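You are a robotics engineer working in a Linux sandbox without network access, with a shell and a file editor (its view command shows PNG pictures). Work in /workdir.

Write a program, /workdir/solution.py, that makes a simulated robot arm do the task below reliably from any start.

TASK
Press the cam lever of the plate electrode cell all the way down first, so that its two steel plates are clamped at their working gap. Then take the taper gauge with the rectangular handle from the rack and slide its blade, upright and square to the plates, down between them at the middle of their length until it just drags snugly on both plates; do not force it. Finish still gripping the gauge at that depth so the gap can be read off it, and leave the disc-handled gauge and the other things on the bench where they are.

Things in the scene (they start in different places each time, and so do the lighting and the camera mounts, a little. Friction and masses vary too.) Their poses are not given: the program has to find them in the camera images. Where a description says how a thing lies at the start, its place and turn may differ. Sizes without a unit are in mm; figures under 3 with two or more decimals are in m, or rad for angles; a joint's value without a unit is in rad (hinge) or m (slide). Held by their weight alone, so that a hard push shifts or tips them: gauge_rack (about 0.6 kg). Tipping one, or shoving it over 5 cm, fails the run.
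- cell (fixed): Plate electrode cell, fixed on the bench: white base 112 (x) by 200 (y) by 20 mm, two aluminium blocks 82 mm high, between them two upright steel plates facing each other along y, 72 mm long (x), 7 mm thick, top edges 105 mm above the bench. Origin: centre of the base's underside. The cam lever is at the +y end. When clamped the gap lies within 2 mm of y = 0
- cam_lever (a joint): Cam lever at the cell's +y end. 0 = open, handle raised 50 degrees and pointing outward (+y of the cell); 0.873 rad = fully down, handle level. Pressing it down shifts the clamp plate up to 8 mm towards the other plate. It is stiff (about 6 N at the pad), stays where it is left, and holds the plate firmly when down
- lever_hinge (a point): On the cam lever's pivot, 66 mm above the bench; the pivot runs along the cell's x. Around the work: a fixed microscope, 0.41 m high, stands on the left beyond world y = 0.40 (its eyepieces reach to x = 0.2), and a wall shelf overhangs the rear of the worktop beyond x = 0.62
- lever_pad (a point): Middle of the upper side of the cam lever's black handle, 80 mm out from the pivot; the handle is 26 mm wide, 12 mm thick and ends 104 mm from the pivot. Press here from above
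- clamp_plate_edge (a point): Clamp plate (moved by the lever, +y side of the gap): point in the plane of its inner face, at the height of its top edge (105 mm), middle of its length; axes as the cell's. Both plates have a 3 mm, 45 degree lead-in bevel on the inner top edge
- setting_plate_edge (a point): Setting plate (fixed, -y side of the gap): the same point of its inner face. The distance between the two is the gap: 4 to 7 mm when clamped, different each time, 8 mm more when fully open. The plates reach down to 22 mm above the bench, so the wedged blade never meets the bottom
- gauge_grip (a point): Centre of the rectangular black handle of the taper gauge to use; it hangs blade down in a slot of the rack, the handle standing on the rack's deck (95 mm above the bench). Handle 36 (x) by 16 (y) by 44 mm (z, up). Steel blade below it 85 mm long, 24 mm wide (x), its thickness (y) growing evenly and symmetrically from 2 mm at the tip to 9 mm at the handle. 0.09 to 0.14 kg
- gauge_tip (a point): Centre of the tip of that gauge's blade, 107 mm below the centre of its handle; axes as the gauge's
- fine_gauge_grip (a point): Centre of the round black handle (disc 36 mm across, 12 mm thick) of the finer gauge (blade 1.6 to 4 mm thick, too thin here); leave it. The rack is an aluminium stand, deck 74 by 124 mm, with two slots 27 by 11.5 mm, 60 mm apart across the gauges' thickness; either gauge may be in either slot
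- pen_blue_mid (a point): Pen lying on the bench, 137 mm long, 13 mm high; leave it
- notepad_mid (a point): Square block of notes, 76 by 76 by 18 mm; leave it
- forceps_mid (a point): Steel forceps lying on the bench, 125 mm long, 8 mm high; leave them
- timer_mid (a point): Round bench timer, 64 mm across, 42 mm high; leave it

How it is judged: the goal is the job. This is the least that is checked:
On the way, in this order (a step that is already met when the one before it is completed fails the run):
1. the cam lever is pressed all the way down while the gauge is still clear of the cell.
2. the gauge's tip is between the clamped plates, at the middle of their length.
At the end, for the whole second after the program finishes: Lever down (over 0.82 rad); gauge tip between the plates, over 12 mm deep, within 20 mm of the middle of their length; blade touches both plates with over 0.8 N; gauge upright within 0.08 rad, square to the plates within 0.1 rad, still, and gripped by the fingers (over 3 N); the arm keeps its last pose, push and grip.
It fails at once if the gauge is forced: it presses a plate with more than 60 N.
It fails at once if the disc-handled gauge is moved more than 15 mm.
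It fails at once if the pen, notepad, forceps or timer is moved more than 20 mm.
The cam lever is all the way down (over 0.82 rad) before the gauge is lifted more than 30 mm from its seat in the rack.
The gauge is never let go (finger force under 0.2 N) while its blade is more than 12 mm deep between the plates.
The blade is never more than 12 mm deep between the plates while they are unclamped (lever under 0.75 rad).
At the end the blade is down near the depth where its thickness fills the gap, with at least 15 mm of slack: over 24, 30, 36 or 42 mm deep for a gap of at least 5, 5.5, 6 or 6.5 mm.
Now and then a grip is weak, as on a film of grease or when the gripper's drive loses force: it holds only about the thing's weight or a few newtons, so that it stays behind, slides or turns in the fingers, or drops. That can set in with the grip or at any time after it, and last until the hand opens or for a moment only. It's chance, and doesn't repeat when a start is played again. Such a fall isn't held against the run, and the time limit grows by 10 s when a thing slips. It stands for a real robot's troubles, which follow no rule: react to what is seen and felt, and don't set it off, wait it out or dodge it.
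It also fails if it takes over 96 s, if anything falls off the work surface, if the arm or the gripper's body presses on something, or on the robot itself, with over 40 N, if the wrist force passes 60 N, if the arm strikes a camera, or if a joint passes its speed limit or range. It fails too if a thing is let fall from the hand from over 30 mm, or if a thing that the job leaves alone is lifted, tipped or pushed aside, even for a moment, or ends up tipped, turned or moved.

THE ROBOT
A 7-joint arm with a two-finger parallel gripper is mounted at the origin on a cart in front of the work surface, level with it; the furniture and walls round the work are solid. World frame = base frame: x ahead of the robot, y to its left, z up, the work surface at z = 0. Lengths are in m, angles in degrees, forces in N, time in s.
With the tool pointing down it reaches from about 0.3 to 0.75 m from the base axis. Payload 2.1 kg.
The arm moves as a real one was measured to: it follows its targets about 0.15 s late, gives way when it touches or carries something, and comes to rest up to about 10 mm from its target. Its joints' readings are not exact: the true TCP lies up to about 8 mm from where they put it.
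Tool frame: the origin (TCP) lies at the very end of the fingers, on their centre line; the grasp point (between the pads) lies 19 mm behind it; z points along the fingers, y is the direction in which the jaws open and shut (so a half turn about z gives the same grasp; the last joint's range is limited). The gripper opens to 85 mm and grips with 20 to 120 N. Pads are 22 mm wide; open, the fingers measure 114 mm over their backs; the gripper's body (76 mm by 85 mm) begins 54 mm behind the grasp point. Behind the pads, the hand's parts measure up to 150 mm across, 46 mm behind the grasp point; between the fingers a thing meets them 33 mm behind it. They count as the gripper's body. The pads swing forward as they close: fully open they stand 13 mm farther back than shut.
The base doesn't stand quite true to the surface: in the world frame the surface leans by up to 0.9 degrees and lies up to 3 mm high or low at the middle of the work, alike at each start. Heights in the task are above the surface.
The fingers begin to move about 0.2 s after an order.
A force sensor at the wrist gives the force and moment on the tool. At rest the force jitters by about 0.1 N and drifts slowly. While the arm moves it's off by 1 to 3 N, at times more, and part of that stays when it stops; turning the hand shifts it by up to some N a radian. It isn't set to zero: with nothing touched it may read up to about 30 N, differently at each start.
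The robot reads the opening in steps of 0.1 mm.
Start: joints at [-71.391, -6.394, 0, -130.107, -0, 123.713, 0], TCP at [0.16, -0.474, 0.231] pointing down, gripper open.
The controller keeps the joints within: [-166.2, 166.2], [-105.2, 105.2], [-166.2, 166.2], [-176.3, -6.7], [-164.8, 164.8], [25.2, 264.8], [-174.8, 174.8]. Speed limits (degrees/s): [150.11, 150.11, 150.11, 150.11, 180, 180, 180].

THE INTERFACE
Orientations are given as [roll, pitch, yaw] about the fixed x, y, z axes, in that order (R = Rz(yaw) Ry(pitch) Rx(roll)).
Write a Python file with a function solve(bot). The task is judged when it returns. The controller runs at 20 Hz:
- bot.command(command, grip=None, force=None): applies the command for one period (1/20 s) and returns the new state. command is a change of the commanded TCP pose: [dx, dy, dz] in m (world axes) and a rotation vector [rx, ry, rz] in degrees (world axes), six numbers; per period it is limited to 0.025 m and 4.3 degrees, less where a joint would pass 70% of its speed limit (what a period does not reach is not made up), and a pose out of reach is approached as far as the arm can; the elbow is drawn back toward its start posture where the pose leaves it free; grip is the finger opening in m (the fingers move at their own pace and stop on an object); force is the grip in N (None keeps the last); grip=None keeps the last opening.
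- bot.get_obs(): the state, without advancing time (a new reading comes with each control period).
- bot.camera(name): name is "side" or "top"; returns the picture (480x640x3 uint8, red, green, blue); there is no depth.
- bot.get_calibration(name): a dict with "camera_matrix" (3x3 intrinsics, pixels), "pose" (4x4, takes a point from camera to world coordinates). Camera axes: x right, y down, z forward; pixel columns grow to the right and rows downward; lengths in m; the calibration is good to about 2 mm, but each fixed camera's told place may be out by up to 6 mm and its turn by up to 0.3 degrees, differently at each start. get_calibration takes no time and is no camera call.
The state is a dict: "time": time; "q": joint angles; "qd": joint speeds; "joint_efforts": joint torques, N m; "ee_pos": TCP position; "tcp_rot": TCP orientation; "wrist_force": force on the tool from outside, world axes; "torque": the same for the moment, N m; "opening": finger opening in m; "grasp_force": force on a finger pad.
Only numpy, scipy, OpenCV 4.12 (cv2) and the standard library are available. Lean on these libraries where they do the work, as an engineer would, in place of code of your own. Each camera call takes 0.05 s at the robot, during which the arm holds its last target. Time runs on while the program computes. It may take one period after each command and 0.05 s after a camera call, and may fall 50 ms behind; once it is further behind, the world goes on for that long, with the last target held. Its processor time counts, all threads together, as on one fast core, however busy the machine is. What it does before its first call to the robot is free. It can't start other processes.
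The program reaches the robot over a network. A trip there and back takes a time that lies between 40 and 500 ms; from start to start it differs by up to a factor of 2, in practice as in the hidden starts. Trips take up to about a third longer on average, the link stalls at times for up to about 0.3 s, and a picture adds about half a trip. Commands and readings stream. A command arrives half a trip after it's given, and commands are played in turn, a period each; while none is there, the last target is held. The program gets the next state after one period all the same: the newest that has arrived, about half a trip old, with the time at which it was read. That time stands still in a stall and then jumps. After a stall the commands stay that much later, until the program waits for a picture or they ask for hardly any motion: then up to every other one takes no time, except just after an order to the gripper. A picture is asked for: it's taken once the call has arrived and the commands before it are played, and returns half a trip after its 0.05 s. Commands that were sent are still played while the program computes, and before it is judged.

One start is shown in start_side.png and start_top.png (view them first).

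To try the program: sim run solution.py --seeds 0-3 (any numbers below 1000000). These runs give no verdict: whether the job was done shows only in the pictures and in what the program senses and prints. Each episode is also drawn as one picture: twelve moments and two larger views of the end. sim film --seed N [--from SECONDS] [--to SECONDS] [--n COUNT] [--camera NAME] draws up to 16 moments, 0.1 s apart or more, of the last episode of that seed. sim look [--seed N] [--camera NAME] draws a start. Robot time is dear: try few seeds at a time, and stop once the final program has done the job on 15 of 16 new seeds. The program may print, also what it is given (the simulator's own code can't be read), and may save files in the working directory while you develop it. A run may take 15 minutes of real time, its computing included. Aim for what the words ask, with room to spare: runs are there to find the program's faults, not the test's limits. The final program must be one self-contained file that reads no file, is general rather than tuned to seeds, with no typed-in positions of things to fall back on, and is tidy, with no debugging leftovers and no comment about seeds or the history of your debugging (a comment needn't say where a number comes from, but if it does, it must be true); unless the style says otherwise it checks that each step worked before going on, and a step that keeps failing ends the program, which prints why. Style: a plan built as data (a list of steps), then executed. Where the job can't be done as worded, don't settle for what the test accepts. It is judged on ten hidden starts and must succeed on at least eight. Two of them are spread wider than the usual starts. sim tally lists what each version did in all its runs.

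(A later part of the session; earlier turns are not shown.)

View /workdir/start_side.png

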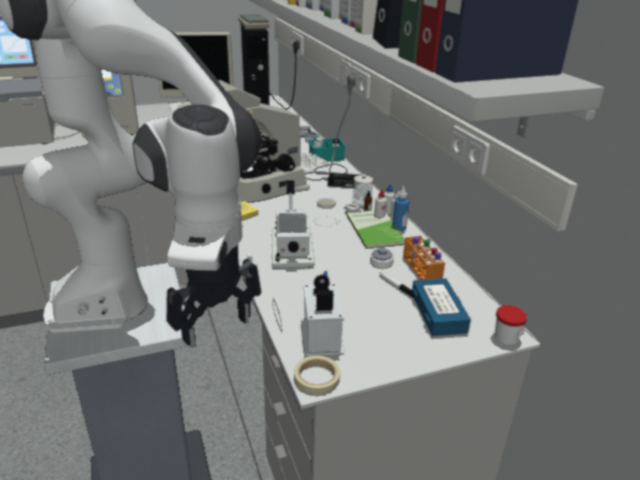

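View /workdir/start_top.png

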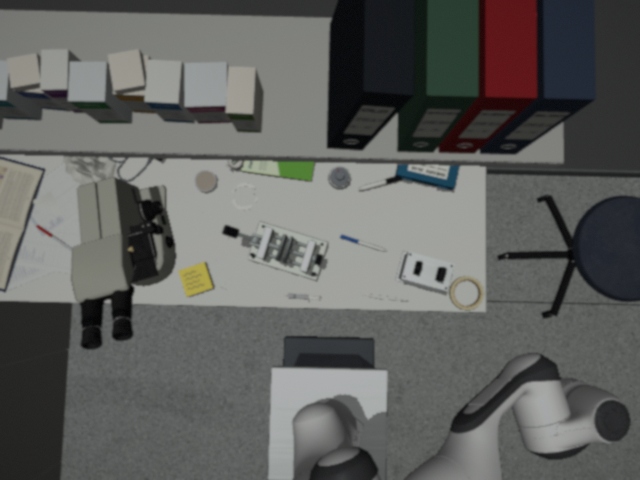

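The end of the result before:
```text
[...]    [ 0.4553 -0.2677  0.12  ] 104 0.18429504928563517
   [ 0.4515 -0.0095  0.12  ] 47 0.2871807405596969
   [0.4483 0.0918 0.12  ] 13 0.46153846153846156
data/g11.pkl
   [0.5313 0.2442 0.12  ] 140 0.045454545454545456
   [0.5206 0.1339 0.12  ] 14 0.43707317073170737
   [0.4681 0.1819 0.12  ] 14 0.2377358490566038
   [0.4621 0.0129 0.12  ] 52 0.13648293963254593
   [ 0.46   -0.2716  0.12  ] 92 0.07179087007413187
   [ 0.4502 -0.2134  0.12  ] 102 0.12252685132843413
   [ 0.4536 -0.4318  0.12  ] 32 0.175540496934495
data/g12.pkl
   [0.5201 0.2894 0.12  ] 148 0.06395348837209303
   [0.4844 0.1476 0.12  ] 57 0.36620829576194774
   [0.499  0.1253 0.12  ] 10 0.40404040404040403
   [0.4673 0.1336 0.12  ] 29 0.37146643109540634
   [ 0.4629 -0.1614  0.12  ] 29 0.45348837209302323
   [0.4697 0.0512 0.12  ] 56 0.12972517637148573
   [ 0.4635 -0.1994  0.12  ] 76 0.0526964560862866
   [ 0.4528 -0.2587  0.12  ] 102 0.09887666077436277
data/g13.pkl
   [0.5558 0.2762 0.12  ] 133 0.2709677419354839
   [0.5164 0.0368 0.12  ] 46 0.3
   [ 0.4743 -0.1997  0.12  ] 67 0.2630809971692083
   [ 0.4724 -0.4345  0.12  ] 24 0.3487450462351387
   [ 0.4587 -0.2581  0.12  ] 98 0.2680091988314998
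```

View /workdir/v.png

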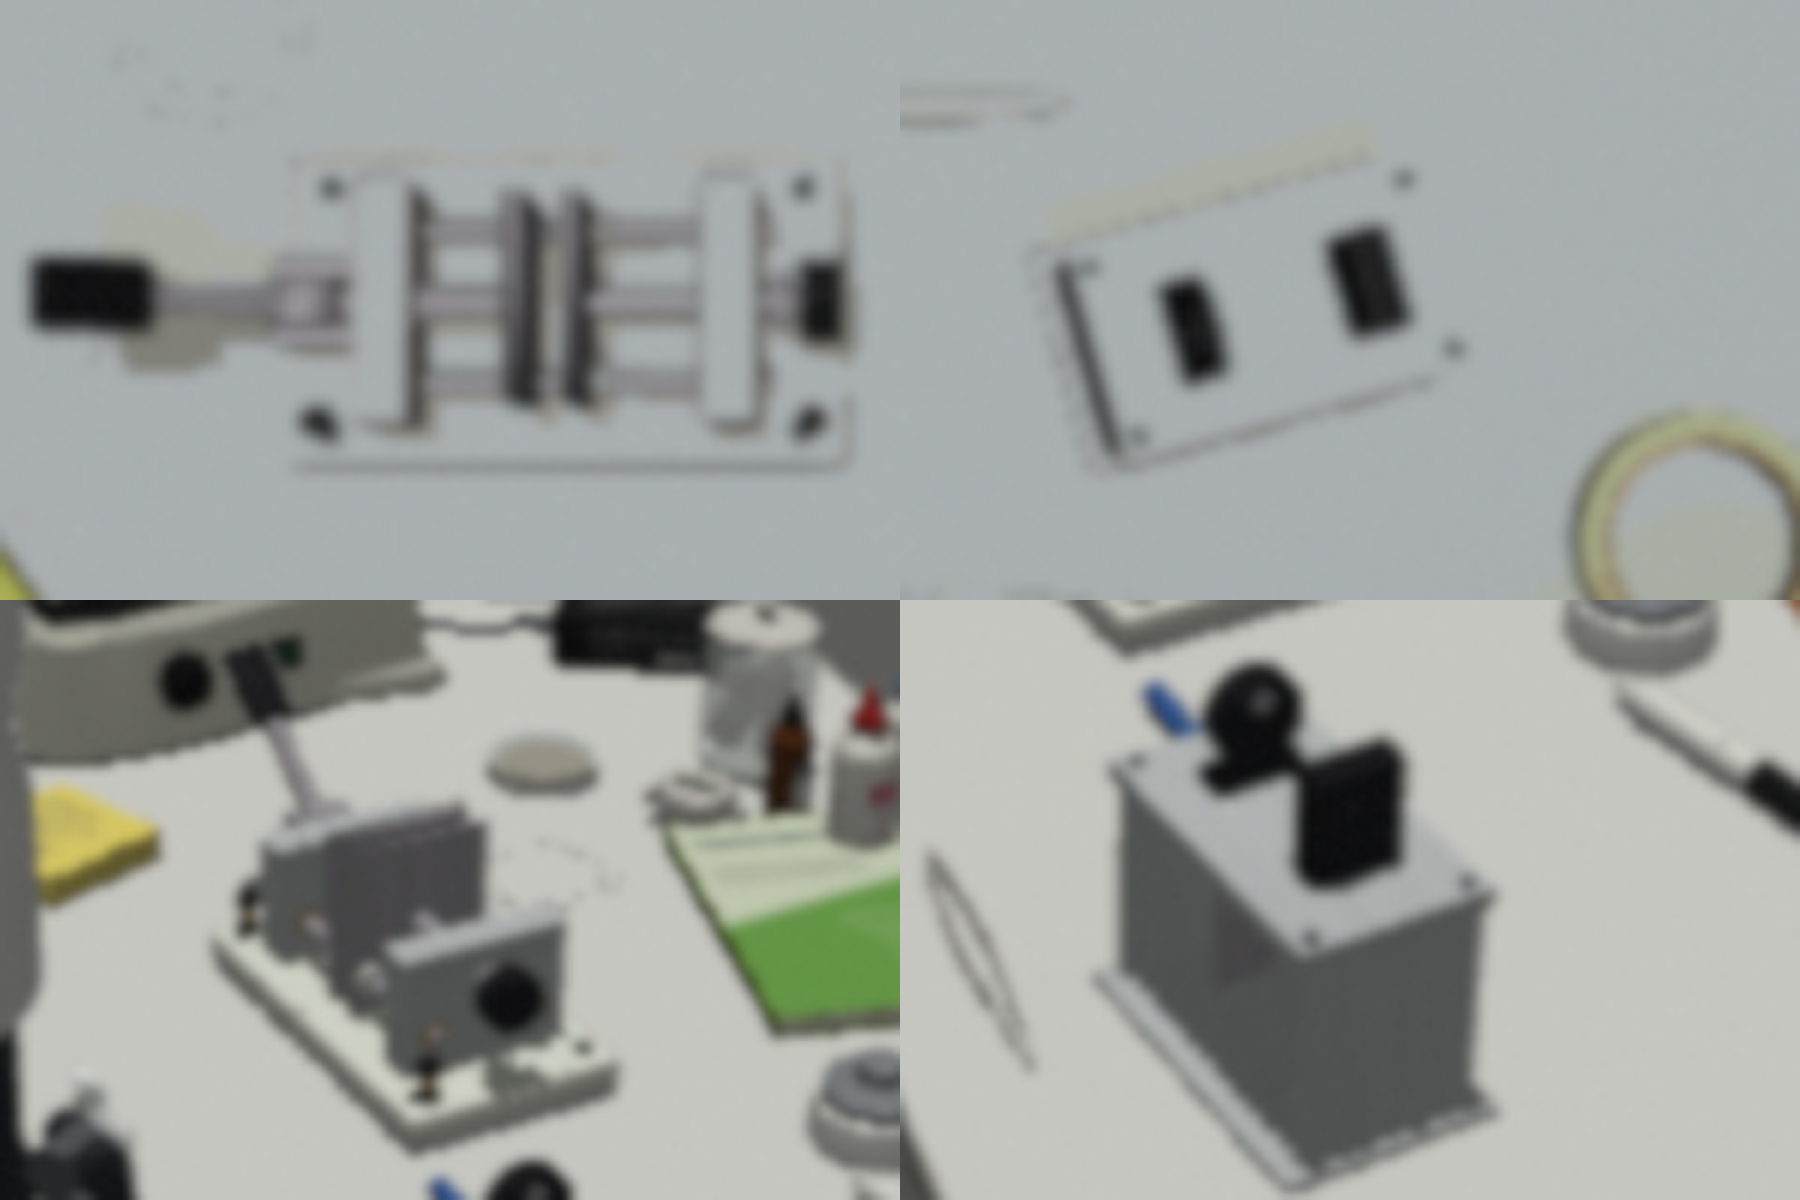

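```bash
cd /workdir; cat > vis.py <<'E'
import numpy as np, cv2
from scipy.optimize import least_squares
from scipy.spatial.transform import Rotation as Rot
MM=1e-3
def rz(a): return Rot.from_euler('z',a).as_matrix()
class View:
    def __init__(s,img,cal):
        s.rgb=img; s.grey=img.astype(np.float32).mean(2); s.K=cal['camera_matrix']; s.R=cal['pose'][:3,:3]; s.eye=cal['pose'][:3,3]
    def project(s,P):
        q=(P-s.eye)@s.R@s.K.T
        return q[...,:2]/q[...,2:]
    def at_height(s,uv,z):
        d=s.R@np.linalg.solve(s.K,[uv[0],uv[1],1.])
        return s.eye+d*(z-s.eye[2])/d[2]
def prism(mat,outline,axis,lo,hi,layer=1,R=np.eye(3),at=(0,0,0)):
    """faces of a convex prism"""
    n=len(outline); o=np.array(outline,float)
    V=np.vstack([np.insert(o,axis,lo,1),np.insert(o,axis,hi,1)])
    faces=[list(range(n)),list(range(n,2*n))]+[[i,(i+1)%n,n+(i+1)%n,n+i] for i in range(n)]
    V=(V@R.T+at)*MM; c=V.mean(0)
    N=np.array([np.cross(V[f[1]]-V[f[0]],V[f[2]]-V[f[1]]) for f in faces]); C=np.array([V[f].mean(0) for f in faces])
    N*=np.sign(((C-c)*N).sum(1))[:,None]
    return dict(mat=mat,V=V,faces=faces,N=N,C=C,c=c,layer=layer,side=np.abs(N).argmax(1))
def box(mat,c,size,**k):
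    a,b,h=np.array(size)/2
    return prism(mat,[(c[0]-a,c[1]-b),(c[0]+a,c[1]-b),(c[0]+a,c[1]+b),(c[0]-a,c[1]+b)],2,c[2]-h,c[2]+h,**k)
def cyl(mat,c,r,length,axis,**k):
    t=np.linspace(0,2*np.pi,12,endpoint=False); p=np.delete(c,axis)
    return prism(mat,np.c_[p[0]+r*np.cos(t),p[1]+r*np.sin(t)],axis,c[axis]-length/2,c[axis]+length/2,**k)
CD=dict(hy=85,p0=58,pz=0,by=60,by2=-62,bt=18,bl=88,ky=-92,kz=56,kr=14,kl=14,sx=42,sy=85,sr=3.5,tx=-42,ty=86,tr=5,th=20,rx=27,rz=35,rr=5,py=14.5,py2=-6.5,cz=56,aw=12,fw=32)
def cell_model(d=CD,lever=0.):
    g=type('D',(),d)
    R=Rot.from_euler('x',np.radians(50)-lever).as_matrix(); L=dict(R=R,at=(0,g.hy,66))
    P=[box('base',(0,0,10),(112,200,20),layer=0)]
    for s in(1,-1):
        P+=[cyl('screw',(g.sx,s*g.sy,21),g.sr,2,2,layer=.5),cyl('black',(g.tx,s*g.ty,20+g.th/2),g.tr,g.th,2,layer=.5)]
        for x,z in((g.rx,g.rz),(-g.rx,g.rz),(0,g.cz)): P.append(cyl('rod',(x,s*33,z),g.rr,44,1,layer=.6))
    P+=[box('alu',(0,y,51),(g.bl,g.bt,62)) for y in(g.by,g.by2)]
    P+=[box('steel',(0,y,63.5),(72,7,83)) for y in(g.py,g.py2)]
    P+=[cyl('black',(0,g.ky,g.kz),g.kr,g.kl,1),box('rod',(0,g.hy-2,62),(g.fw,26,24),layer=.7),box('rod',(0,g.p0/2,0),(g.aw,g.p0,8),**L),box('pad',(0,(g.p0+104)/2,g.pz),(26,104-g.p0,12),**L)]
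    return P
RD=dict(sx=29,sy=54,sr=3,wy=57,wl=70,wt=6,dz=26,cw=32,ct=12,ch=6,fl=80,fy=130)
def rack_model(d=RD,side=1):
    """origin under the middle of the deck; rect. handle at y=30*side"""
    g=type('D',(),d)
    P=[box('alu',(0,0,3),(g.fl,g.fy,6),layer=0)]+[box('alu',(0,s*g.wy,48),(g.wl,g.wt,84),layer=.3) for s in(1,-1)]+[box('alu',(0,0,92.5),(74,124,5),layer=.5)]
    P+=[cyl('screw',(a*g.sx,b*g.sy,95.5),g.sr,1,2,layer=.7) for a in(1,-1) for b in(1,-1)]
    P+=[box('black',(0,30*side,117),(36,16,44)),cyl('black',(0,-30*side,95+g.dz),18,12,1),box('black',(0,-30*side,95+g.ch/2),(g.cw,g.ct,g.ch),layer=.8)]
    return P
SS=4
def layers(view,parts,R,t,roi,blur=1.0):
    x0,y0,w,h=roi; eye=(view.eye-t)@R
    lab=np.zeros((h*SS,w*SS),np.uint8); ids={}
    for p in sorted(parts,key=lambda p:(p['layer'],-np.linalg.norm(p['c']-eye))):
        uv=np.round(((view.project(p['V']@R.T+t)-(x0,y0)+.5)*SS-.5)*16).astype(np.int32)
        for i in np.flatnonzero(((eye-p['C'])*p['N']).sum(1)>0):
            key=(p['mat'],p['side'][i] if p['mat'] in('alu','steel','base') else 0)
            cv2.fillConvexPoly(lab,uv[p['faces'][i]],ids.setdefault(key,len(ids)+1),cv2.LINE_8,4)
    A=[cv2.GaussianBlur(cv2.resize(cv2.compare(lab,i,cv2.CMP_EQ),(w,h),interpolation=cv2.INTER_AREA).astype(np.float32)/255,(0,0),blur) for i in range(len(ids)+1)]
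    return np.stack(A,-1),ids
def window(view,parts,R,t,pad=3):
    uv=[view.project(p['V']@R.T+t) for p in parts]; a=np.vstack(uv)
    lo=np.maximum(np.floor(a.min(0)).astype(int)-pad,0); hi=np.minimum(np.ceil(a.max(0)).astype(int)+pad+1,(640,480))
    m=np.zeros((hi-lo)[::-1],np.uint8)
    for u in uv: cv2.fillConvexPoly(m,cv2.convexHull(np.round(u-lo).astype(np.int32)),1)
    return (*lo,*(hi-lo)),cv2.dilate(m,np.ones((2*pad+1,)*2,np.uint8))>0
def resid(view,parts,pose,roi,m,full=False,blur=1.0,z=0):
    A,ids=layers(view,parts,rz(pose[2]),np.array([pose[0],pose[1],z]),roi,blur)
    g=view.grey[roi[1]:roi[1]+roi[3],roi[0]:roi[0]+roi[2]]
    B=A[m]; y=g[m]
    c=np.linalg.solve(B.T@B+1e-3*np.eye(B.shape[1]),B.T@y)
    if full: return g,A@c
    return (y-B@c)/y.std()
def fit(view,parts,pose,it=6):
    pose=np.array(pose,float); roi,m=window(view,parts,rz(pose[2]),np.array([*pose[:2],0]))
    st=np.array([.0012,.0012,.015])
    for _ in range(it):
        r=resid(view,parts,pose,roi,m)
        J=np.stack([(resid(view,parts,pose+e,roi,m)-resid(view,parts,pose-e,roi,m))/2 for e in np.diag(st)],1)
        w=1/(1+(r/.4)**2)
        d=-np.linalg.solve(J.T@(J*w[:,None]),J.T@(w*r)); pose+=np.clip(d*1.3,-3,3)*st
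        if abs(d).max()<.08:break
    return pose,float(np.mean(r**2))
E
cat > t1.py <<'E'
import pickle,glob,time
from vis import *
np.set_printoptions(precision=4,suppress=True,linewidth=170)
pk={0:[(.4301,.2713),(.4901,.0419),(.5041,-.1825),(.5099,-.2404),1],1:[(.4877,.2445),(.4517,.0151),(.5304,-.2066),(.5185,-.2642),1],2:[(.5185,.255),(.4576,.0251),(.5036,-.1517),(.5015,-.2121),-1],3:[(.4739,.2666),(.5166,.0324),(.44,-.2046),(.4514,-.2636),-1],4:[(.5043,.2709),(.4942,.0289),(.4359,-.1738),(.4501,-.232),-1],5:[(.5458,.2316),(.5143,.0025),(.4934,-.2238),(.4871,-.2821),1],6:[(.471,.3091),(.5186,.0718),(.5043,-.2945),(.5166,-.3526),1],7:[(.5164,.269),(.4762,.0344),(.4963,-.184),(.4852,-.242),1],8:[(.4441,.297),(.4792,.0642),(.5367,-.2664),(.5217,-.3251),-1],9:[(.5636,.2252),(.4974,-.0042),(.4617,-.1939),(.4719,-.2522),1],10:[(.5046,.2228),(.4515,-.0095),(.4553,-.2677),(.473,-.3234),1],11:[(.5313,.2442),(.4621,.0129),(.4502,-.2134),(.46,-.2716),1],12:[(.5201,.2894),(.4697,.0512),(.4635,-.1994),(.4528,-.2587),-1],13:[(.5558,.2762),(.5164,.0368),(.4743,-.1997),(.4587,-.2581),-1]}
S=[]
for s,v in pk.items():
    d=pickle.load(open('data/g%02d.pkl'%s,'rb')); V=[View(d[n][0],d[n+'_cal']) for n in('top','side')]
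    a,b,c,e=map(np.array,v[:4]); u=a-b; yaw=np.arctan2(-u[0],u[1]); p=a-u/np.linalg.norm(u)*.137
    u=c-e
    S.append(dict(V=V,cell=[np.r_[p,yaw]]*2,rack=[np.r_[(c+e)/2,np.arctan2(-u[0],u[1])]]*2,side=v[4]))
def mk(k,D,s): return cell_model(D) if k=='cell' else rack_model(D,s['side'])
for k,D in(('cell',dict(CD)),('rack',dict(RD))):
  for rnd in range(5):
    for s in S:
        s[k]=[fit(s['V'][i],mk(k,D,s),s[k][i],10)[0] for i in(0,1)]
    keys=list(D); H=np.eye(len(keys))*.03; g=np.zeros(len(keys)); tot=0
    M={sd:[mk(k,D,{'side':sd})]+[(mk(k,{**D,q:D[q]+1},{'side':sd}),mk(k,{**D,q:D[q]-1},{'side':sd})) for q in keys] for sd in(1,-1)}
    for s in S:
      for i in(0,1):
        v=s['V'][i];p=s[k][i];m0=M[s['side']];roi,m=window(v,m0[0],rz(p[2]),np.r_[p[:2],0]);r=resid(v,m0[0],p,roi,m)
        J=np.stack([(resid(v,a,p,roi,m)-resid(v,b,p,roi,m))/2 for a,b in m0[1:]],1)
        Jp=np.stack([(resid(v,m0[0],p+e,roi,m)-resid(v,m0[0],p-e,roi,m))/2 for e in np.diag([.001,.001,.015])],1)
        w=np.sqrt(1/(1+(r/.4)**2));J*=w[:,None];Jp*=w[:,None];J-=Jp@np.linalg.lstsq(Jp,J,rcond=None)[0]
        H+=J.T@J;g+=J.T@(w*r);tot+=np.mean(r**2)
    dd=np.clip(-np.linalg.solve(H,g),-3,3)
    for q,x in zip(keys,dd):D[q]=round(float(D[q]+x),1)
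    print(k,tot/28,D)
  ims=[]
  for s in S:
    print(s[k][0],(s[k][1]-s[k][0])*[1e3,1e3,57.3])
  for s in S[2:6]:
    row=[]
    for i in(0,1):
        v=s['V'][i];p=s[k][i];m0=mk(k,D,s);roi,m=window(v,m0,rz(p[2]),np.r_[p[:2],0]);a,b=resid(v,m0,p,roi,m,True)
        row+=[cv2.resize(x,(450,300),interpolation=cv2.INTER_CUBIC) for x in(a,b)]
    ims.append(np.hstack(row))
  cv2.imwrite('v_%s.png'%k,np.vstack(ims))
E
time OMP_NUM_THREADS=1 python3 t1.py
```

View /workdir/v_cell.png

View /workdir/v_rack.png

```text
cell 0.32525321115720646 {'hy': 85.8, 'p0': 58.3, 'pz': -0.3, 'by': 59.7, 'by2': -61.3, 'bt': 17.7, 'bl': 86.7, 'ky': -91.6, 'kz': 59.0, 'kr': 13.9, 'kl': 15.7, 'sx': 43.2, 'sy': 84.8, 'sr': 4.3, 'tx': -40.8, 'ty': 86.1, 'tr': 4.7, 'th': 20.7, 'rx': 26.8, 'rz': 33.3, 'rr': 5.5, 'py': 13.8, 'py2': -5.7, 'cz': 55.0, 'aw': 12.7, 'fw': 30.8}
cell 0.27716379631578547 {'hy': 87.2, 'p0': 57.9, 'pz': -0.9, 'by': 59.5, 'by2': -60.9, 'bt': 17.9, 'bl': 85.5, 'ky': -90.9, 'kz': 61.6, 'kr': 13.8, 'kl': 16.6, 'sx': 44.3, 'sy': 84.4, 'sr': 3.7, 'tx': -40.2, 'ty': 86.4, 'tr': 4.5, 'th': 20.9, 'rx': 26.7, 'rz': 32.0, 'rr': 5.6, 'py': 13.2, 'py2': -5.2, 'cz': 52.9, 'aw': 12.8, 'fw': 31.0}
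cell 0.24344704843993462 {'hy': 88.3, 'p0': 57.6, 'pz': -1.6, 'by': 59.5, 'by2': -60.6, 'bt': 18.2, 'bl': 84.4, 'ky': -90.2, 'kz': 62.2, 'kr': 13.8, 'kl': 16.5, 'sx': 44.8, 'sy': 84.3, 'sr': 3.3, 'tx': -39.9, 'ty': 86.6, 'tr': 4.5, 'th': 21.4, 'rx': 26.7, 'rz': 30.8, 'rr': 5.5, 'py': 13.0, 'py2': -4.9, 'cz': 51.0, 'aw': 12.6, 'fw': 31.4}
cell 0.23478358505595534 {'hy': 88.6, 'p0': 57.7, 'pz': -2.9, 'by': 59.5, 'by2': -60.5, 'bt': 18.4, 'bl': 83.8, 'ky': -89.8, 'kz': 62.3, 'kr': 13.8, 'kl': 16.6, 'sx': 44.9, 'sy': 84.3, 'sr': 3.2, 'tx': -39.8, 'ty': 86.7, 'tr': 4.5, 'th': 21.7, 'rx': 26.7, 'rz': 29.7, 'rr': 5.5, 'py': 12.9, 'py2': -4.8, 'cz': 51.2, 'aw': 12.4, 'fw': 31.5}
cell 0.22740723207295188 {'hy': 88.8, 'p0': 57.7, 'pz': -4.1, 'by': 59.5, 'by2': -60.6, 'bt': 18.4, 'bl': 83.4, 'ky': -89.6, 'kz': 62.2, 'kr': 13.8, 'kl': 16.8, 'sx': 44.9, 'sy': 84.3, 'sr': 3.3, 'tx': -39.8, 'ty': 86.7, 'tr': 4.5, 'th': 22.0, 'rx': 26.8, 'rz': 28.1, 'rr': 5.5, 'py': 12.9, 'py2': -4.7, 'cz': 51.1, 'aw': 12.5, 'fw': 31.6}
[0.4688 0.132  0.2766] [-9.0189 -8.4696  0.0482]
[ 0.4669  0.1042 -0.1431] [ 3.9223  6.4212 -3.1119]
[ 0.4846  0.1142 -0.2381] [-5.5654  2.3385  0.0714]
[0.504  0.1213 0.1978] [-0.937  -9.3088  0.1263]
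[ 0.5006  0.1204 -0.0252] [ -0.1281 -10.161    0.7395]
[ 0.53    0.0916 -0.1115] [-1.8171  2.4446  0.5962]
[0.504  0.1622 0.226 ] [4.682  3.3437 0.3022]
[ 0.4936  0.1231 -0.1585] [-9.5069 -4.0048  0.0361]
[0.4683 0.1554 0.1705] [ -0.3514 -16.1821   0.0919]
[ 0.5246  0.0818 -0.256 ] [-15.868   -5.3395   0.6047]
[ 0.4733  0.0779 -0.211 ] [-3.894   0.8999  0.5139]
[ 0.4758  0.1038 -0.3726] [12.4287 -5.6687  3.1618]
[ 0.4916  0.142  -0.187 ] [-10.5758  -9.5946   0.2231]
[ 0.5344  0.1265 -0.1417] [-8.8995 -6.4069  0.6384]
rack 0.18066433662159595 {'sx': 29.6, 'sy': 55.2, 'sr': 3.7, 'wy': 55.6, 'wl': 70.2, 'wt': 7.2, 'dz': 25.6, 'cw': 32.5, 'ct': 11.4, 'ch': 6.2, 'fl': 80.7, 'fy': 129.4}
rack 0.17688377802043634 {'sx': 29.9, 'sy': 55.9, 'sr': 3.2, 'wy': 54.4, 'wl': 70.3, 'wt': 8.9, 'dz': 25.4, 'cw': 32.7, 'ct': 11.1, 'ch': 6.6, 'fl': 81.3, 'fy': 129.1}
rack 0.17412739531329655 {'sx': 30.0, 'sy': 56.1, 'sr': 2.9, 'wy': 52.8, 'wl': 70.3, 'wt': 11.7, 'dz': 25.2, 'cw': 32.9, 'ct': 10.9, 'ch': 6.5, 'fl': 81.8, 'fy': 128.8}
rack 0.17112850031699914 {'sx': 30.0, 'sy': 56.1, 'sr': 2.8, 'wy': 51.3, 'wl': 70.2, 'wt': 14.7, 'dz': 25.1, 'cw': 33.0, 'ct': 10.9, 'ch': 6.6, 'fl': 82.0, 'fy': 128.7}
rack 0.16781558699820356 {'sx': 30.0, 'sy': 56.1, 'sr': 2.7, 'wy': 49.6, 'wl': 70.1, 'wt': 17.7, 'dz': 25.0, 'cw': 33.1, 'ct': 11.0, 'ch': 6.7, 'fl': 82.2, 'fy': 128.4}
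[ 0.5072 -0.2113  0.0969] [ -9.1325 -10.7141  -2.0084]
[ 0.5234 -0.2351 -0.1799] [  6.2719 -20.9108  -3.2552]
[ 0.5023 -0.1823 -0.0533] [-3.0118  0.7092 -1.4564]
[ 0.4463 -0.2345  0.1848] [-1.2472 -6.0934 -1.2788]
[ 0.4433 -0.2034  0.2436] [  1.85   -12.0224  -1.7154]
[ 0.4907 -0.253  -0.1036] [-0.8194 -2.8846 -0.1675]
[ 0.5096 -0.3241  0.2084] [3.1001 2.9818 0.2567]
[ 0.4914 -0.2129 -0.1974] [-8.1951 -3.9592 -1.1261]
[ 0.5296 -0.2961 -0.2677] [  0.0841 -12.0166  -0.4942]
[ 0.4652 -0.2235  0.1732] [-12.0975  -6.1604  -0.8851]
[ 0.4646 -0.2959  0.2863] [-2.1004 -1.0162  0.3363]
[ 0.4533 -0.2433  0.1492] [9.1357 0.0734 2.6423]
[ 0.4585 -0.2289 -0.1797] [-6.7942 -8.3553 -0.1947]
[ 0.4668 -0.229  -0.2561] [-7.6733 -7.3427 -0.9254]
[ WARN:0@70.254] global loadsave.cpp:1063 imwrite_ Unsupported depth image for selected encoder is fallbacked to CV_8U.

real	1m27.264s
user	1m26.934s
sys	0m0.208s
```

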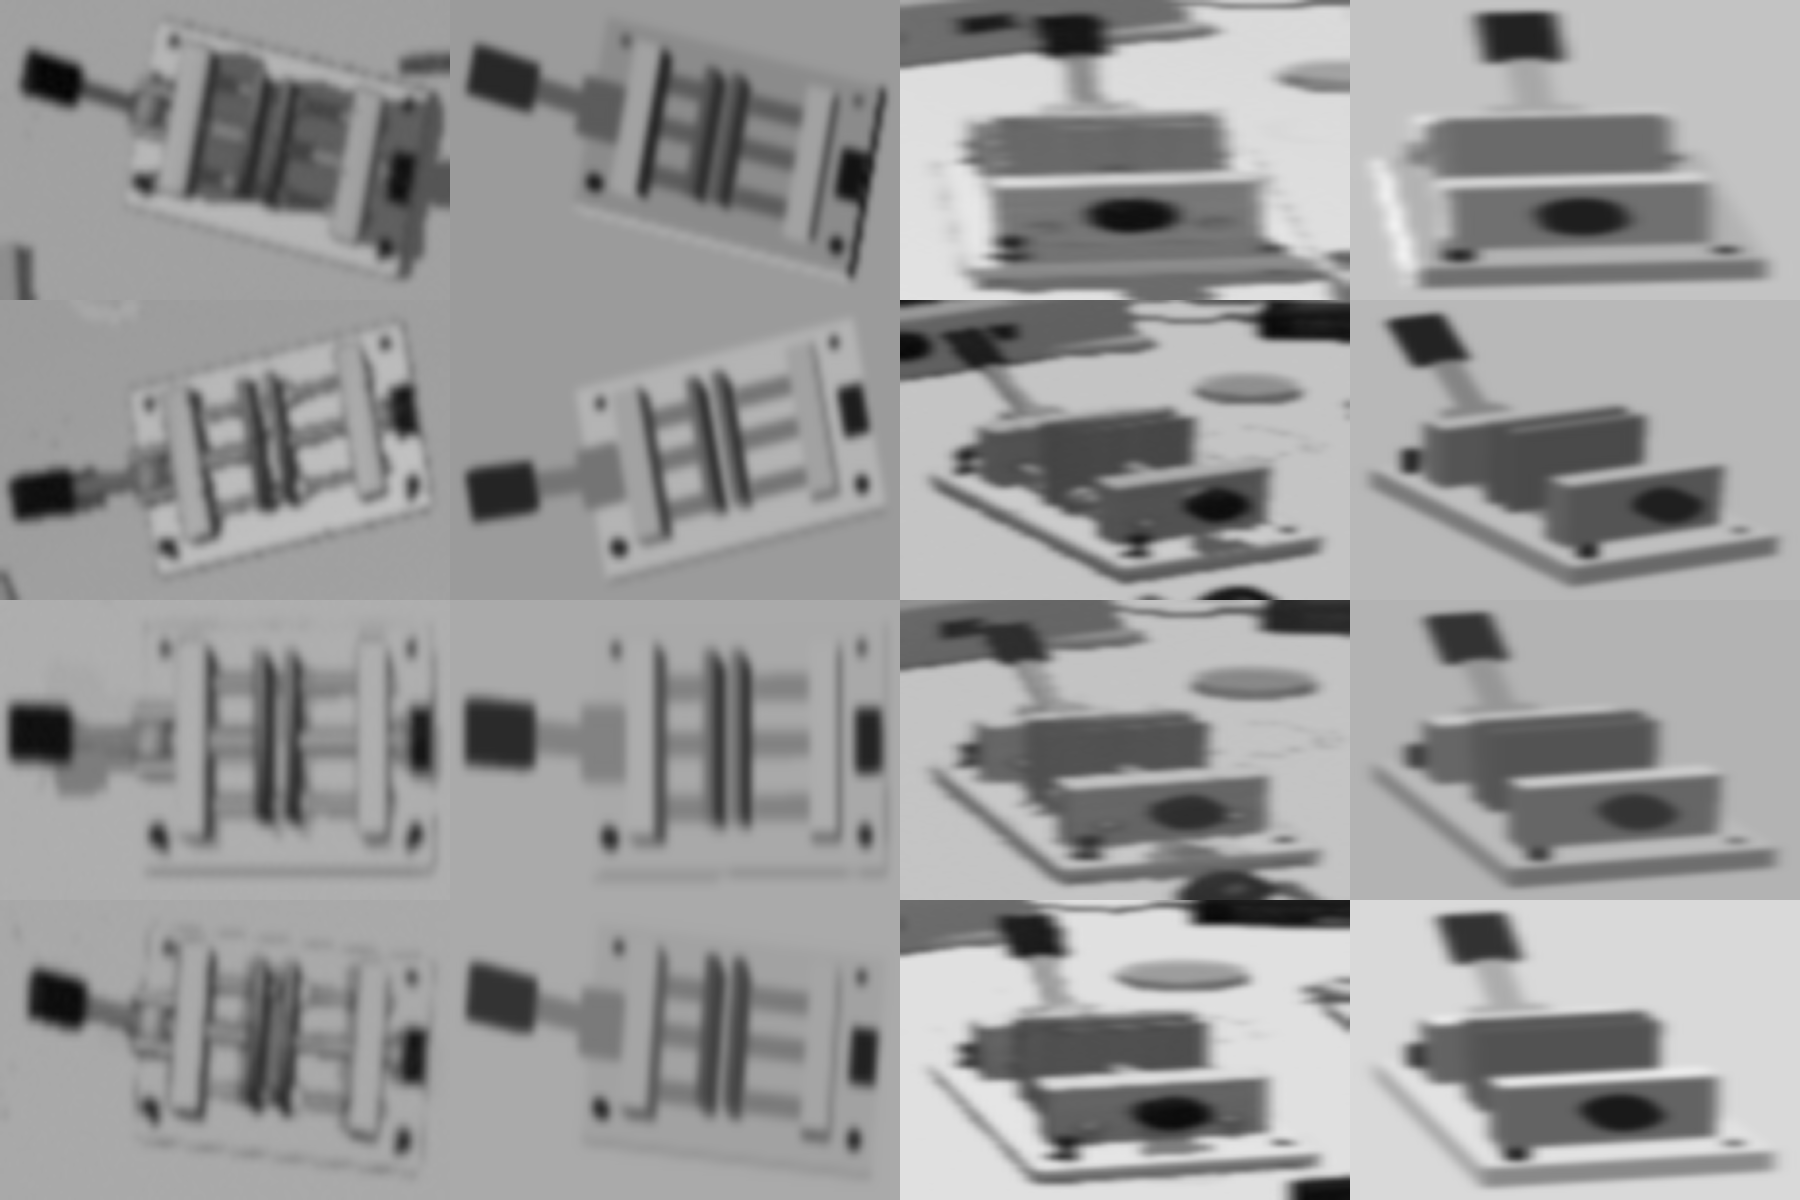

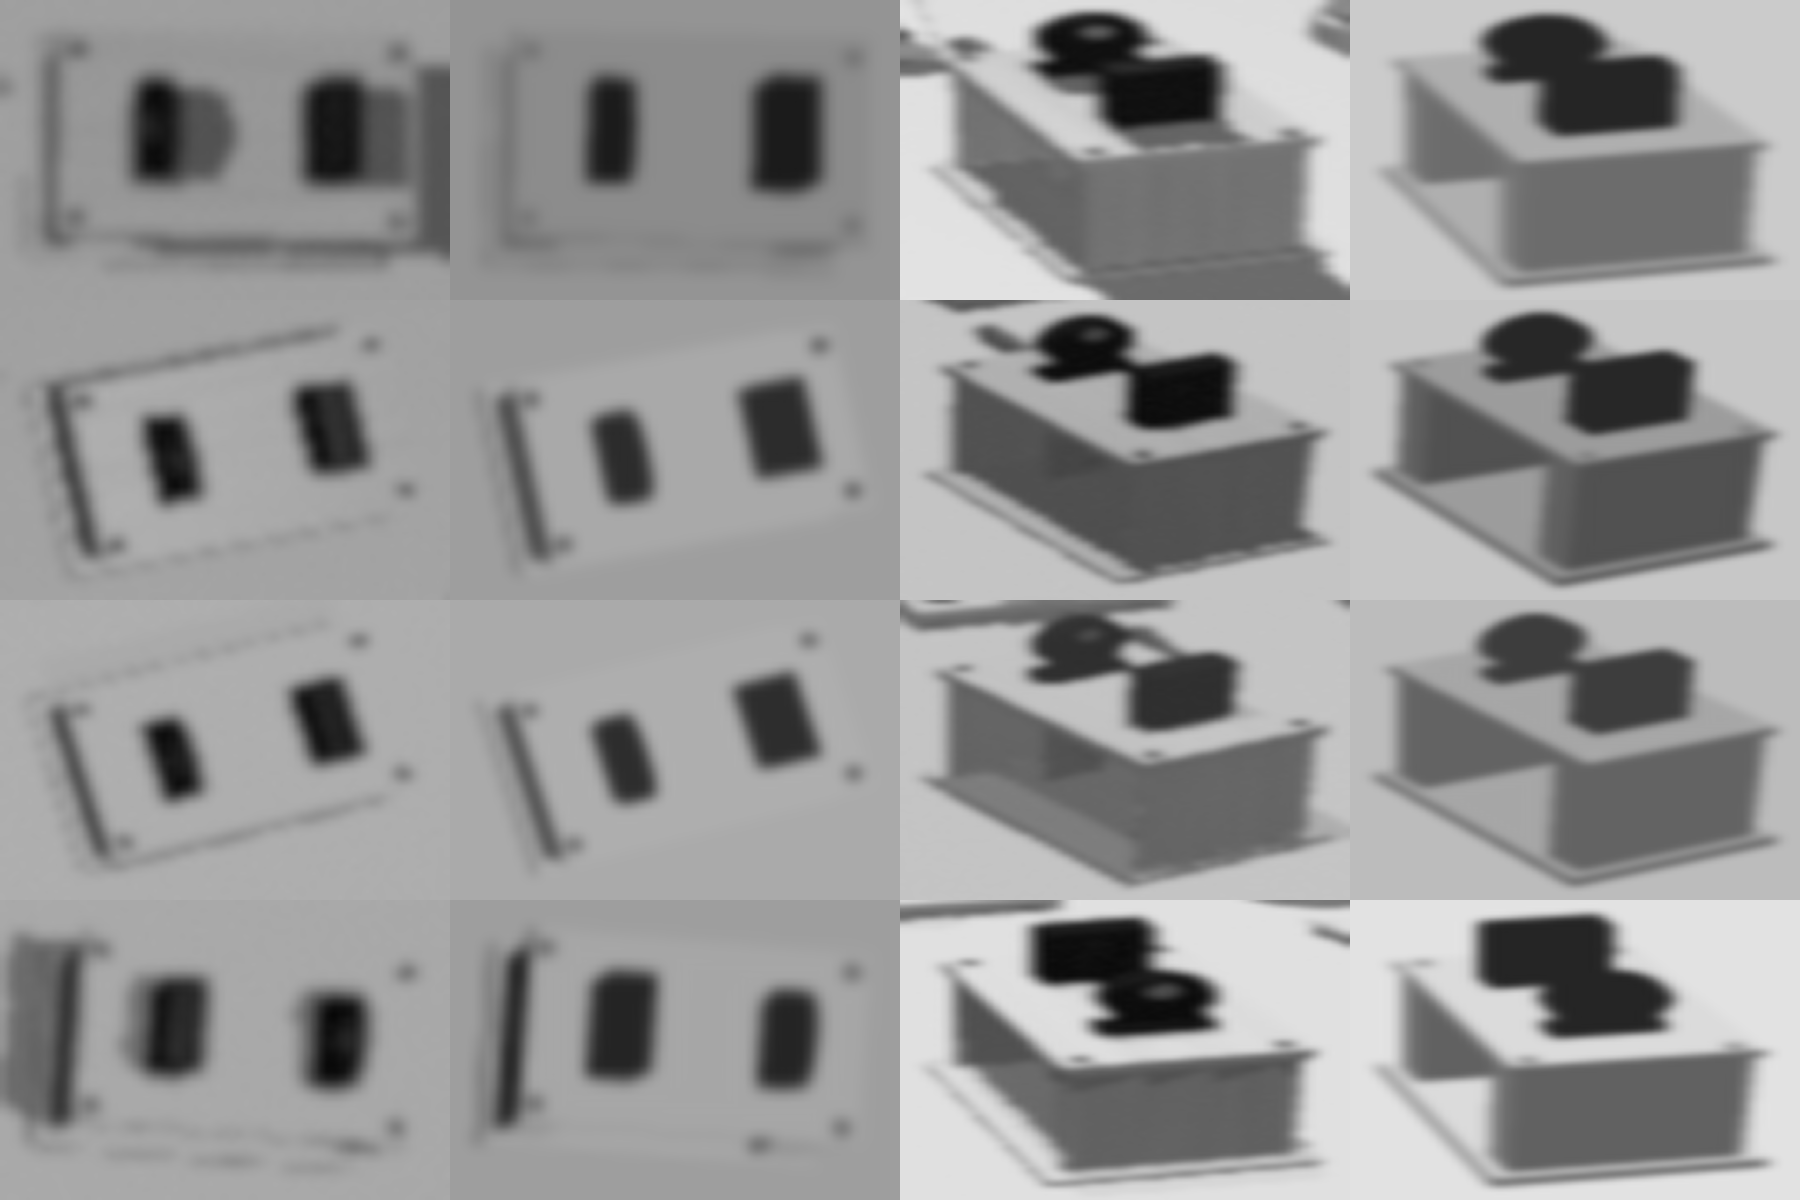

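```bash
cd /workdir; python3 - <<'E'
s=open('vis.py').read()
s=s.replace("""    B=A[m]; y=g[m]
""","""    hp=lambda x:x-cv2.GaussianBlur(x,(0,0),HP)
    g=np.sqrt(g)*12
    B=hp(A)[m]; y=hp(g)[m]
""").replace("SS=4","SS=4;HP=2.0").replace("if full: return g,A@c","if full: return hp(g)*3+128,hp(A)@c*3+128")
s=s.replace("CD=dict(hy=85,p0=58,pz=0,by=60,by2=-62,bt=18,bl=88,ky=-92,kz=56,kr=14,kl=14,sx=42,sy=85,sr=3.5,tx=-42,ty=86,tr=5,th=20,rx=27,rz=35,rr=5,py=14.5,py2=-6.5,cz=56,aw=12,fw=32)","CD={'hy': 86, 'p0': 57.7, 'pz': 0, 'by': 59.5, 'by2': -60.6, 'bt': 18.4, 'bl': 83.4, 'ky': -89.6, 'kz': 62.2, 'kr': 13.8, 'kl': 16.8, 'sx': 44.9, 'sy': 84.3, 'sr': 3.3, 'tx': -39.8, 'ty': 86.7, 'tr': 4.5, 'th': 22.0, 'rx': 26.8, 'rz': 32, 'rr': 5.5, 'py': 13.5, 'py2': -5.7, 'cz': 58, 'aw': 12.5, 'fw': 31.6}")
s=s.replace("RD=dict(sx=29,sy=54,sr=3,wy=57,wl=70,wt=6,dz=26,cw=32,ct=12,ch=6,fl=80,fy=130)","RD=dict(sx=30,sy=56,sr=2.7,wy=55.5,wl=70,wt=6,dz=25,cw=33,ct=11,ch=6.6,fl=82,fy=129)")
s=s.replace("cyl('screw',(a*g.sx,b*g.sy,95.5),g.sr,1,2,layer=.7)","cyl('screw',(a*g.sx,b*g.sy,95.5),g.sr,1,2,layer=.7)").replace("P=[box('alu',(0,0,3)","P=[box('base',(0,0,3)")
open('vis.py','w').write(s)
s=open('t1.py').read()
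s=s.replace("side=v[4]))","side=v[4]));S[-1]['cell0']=S[-1]['cell'][0];S[-1]['rack0']=S[-1]['rack'][0]").replace("*[1e3,1e3,57.3])","*[1e3,1e3,57.3],(s[k+'0']-s[k][0])*[1e3,1e3,57.3])").replace("range(5)","range(4)").replace("print(k,tot/28,D)","print(k,tot/28,D if rnd==3 else '')")
open('t1.py','w').write(s)
E
time OMP_NUM_THREADS=1 python3 t1.py
```

```text
cell 0.7225652671107673 
cell 0.6816915119988037 
cell 0.6675730057383678 
cell 0.6503615853679391 {'hy': 82.0, 'p0': 62.6, 'pz': -3.2, 'by': 58.5, 'by2': -61.6, 'bt': 17.7, 'bl': 83.1, 'ky': -90.6, 'kz': 62.3, 'kr': 13.0, 'kl': 14.3, 'sx': 44.6, 'sy': 84.4, 'sr': 3.1, 'tx': -39.6, 'ty': 86.8, 'tr': 4.2, 'th': 20.7, 'rx': 27.5, 'rz': 24.7, 'rr': 6.6, 'py': 13.2, 'py2': -5.1, 'cz': 50.8, 'aw': 10.4, 'fw': 31.2}
[0.4693 0.1329 0.2776] [-9.1112 -8.9694 -0.1125] [-4.5556  5.8225 -1.2454]
[ 0.4679  0.1043 -0.1439] [-1.8289  4.9927 -0.5184] [-1.4477  4.8116 -0.6757]
[ 0.4864  0.1234 -0.2389] [-5.964  -4.501  -0.1375] [-2.9648 -0.8173 -1.1474]
[0.5022 0.1317 0.2007] [-2.049   4.1083 -0.9054] [-3.6999  0.0899 -1.1693]
[ 0.5019  0.1312 -0.0245] [1.1783 5.1616 0.042 ] [-3.2794  2.8295 -0.9859]
[ 0.5301  0.092  -0.1116] [-1.4116  2.4194  0.1754] [-2.9319  3.8392 -1.4357]
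[0.5024 0.1725 0.2279] [ 6.8754 -6.8056 -0.3721] [-4.4401  2.2977 -1.718 ]
[ 0.4959  0.1334 -0.1559] [-10.7833 -13.681   -0.6782] [-2.6401  0.5194 -0.7903]
[0.468  0.1594 0.1736] [-3.2031  5.2265 -0.1357] [-3.501   2.1644 -1.3708]
[ 0.5282  0.0903 -0.2541] [-10.492   12.9886   0.572 ] [-2.5946  3.2669 -1.5369]
[ 0.4756  0.0872 -0.2111] [-5.8412 -7.6393  0.3386] [-1.5629  2.0414 -0.7831]
[ 0.4923  0.109  -0.2802] [-0.8308 -2.6726 -2.8955] [-0.2206  3.9798 -0.5996]
[ 0.4945  0.1516 -0.1804] [-5.1499  6.9131 -0.0608] [-2.8066  3.7387 -1.6135]
[ 0.5364  0.137  -0.1391] [-4.1721  9.3881  0.5096] [-2.8002  4.0622 -1.3733]
rack 0.46403295160228003 
rack 0.4348154841881416 
rack 0.43220703883548567 
rack 0.43292566895895895 {'sx': 30.0, 'sy': 55.9, 'sr': 2.8, 'wy': 55.2, 'wl': 69.4, 'wt': 5.1, 'dz': 24.1, 'cw': 33.0, 'ct': 8.7, 'ch': 7.2, 'fl': 81.8, 'fy': 129.4}
[ 0.5065 -0.211   0.0974] [-7.8279 -8.7366 -0.4296] [ 0.5035 -0.4849  0.1407]
[ 0.5241 -0.2355 -0.1835] [-0.0184 -2.7175 -0.4153] [ 0.3926  0.1053 -1.1566]
[ 0.5027 -0.181  -0.0518] [-2.3565  1.6997 -0.5842] [-0.1759 -0.9418  0.976 ]
[ 0.4464 -0.2343  0.1917] [-1.3672 -6.1706 -0.3756] [-0.7372  0.1969 -0.0473]
[ 0.4434 -0.2032  0.2388] [  1.5984 -12.6503   0.2363] [-0.3508  0.3079  0.029 ]
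[ 0.4906 -0.2533 -0.1017] [-1.0303 -3.0195  0.0864] [-0.3916  0.3182 -0.3378]
[ 0.5104 -0.3238  0.216 ] [3.124  3.0351 0.1277] [ 0.039   0.2421 -0.4218]
[ 0.4914 -0.2127 -0.1943] [-1.1372  2.3842  0.198 ] [-0.6582 -0.3253  0.2956]
[ 0.5293 -0.2957 -0.2712] [  0.1467 -12.5615  -0.2113] [-0.1439 -0.0793  1.2046]
[ 0.4664 -0.2229  0.1814] [-12.5018  -6.1524   0.229 ] [ 0.3806 -0.1023 -0.4719]
[ 0.4653 -0.2958  0.3039] [-2.8278 -1.5757  0.0519] [-1.1413  0.235   0.2145]
[ 0.4554 -0.2419  0.1707] [9.9831 2.0398 1.527 ] [-0.345  -0.6472 -0.2242]
[ 0.4587 -0.229  -0.183 ] [-7.1698 -9.3475  0.3984] [-0.5024 -0.0847  0.2564]
[ 0.4665 -0.2289 -0.2635] [-7.5231 -7.8769  0.1463] [ 0.0159 -0.0229  0.1413]
[ WARN:0@53.619] global loadsave.cpp:1063 imwrite_ Unsupported depth image for selected encoder is fallbacked to CV_8U.

real	1m9.588s
user	1m9.413s
sys	0m0.144s
```

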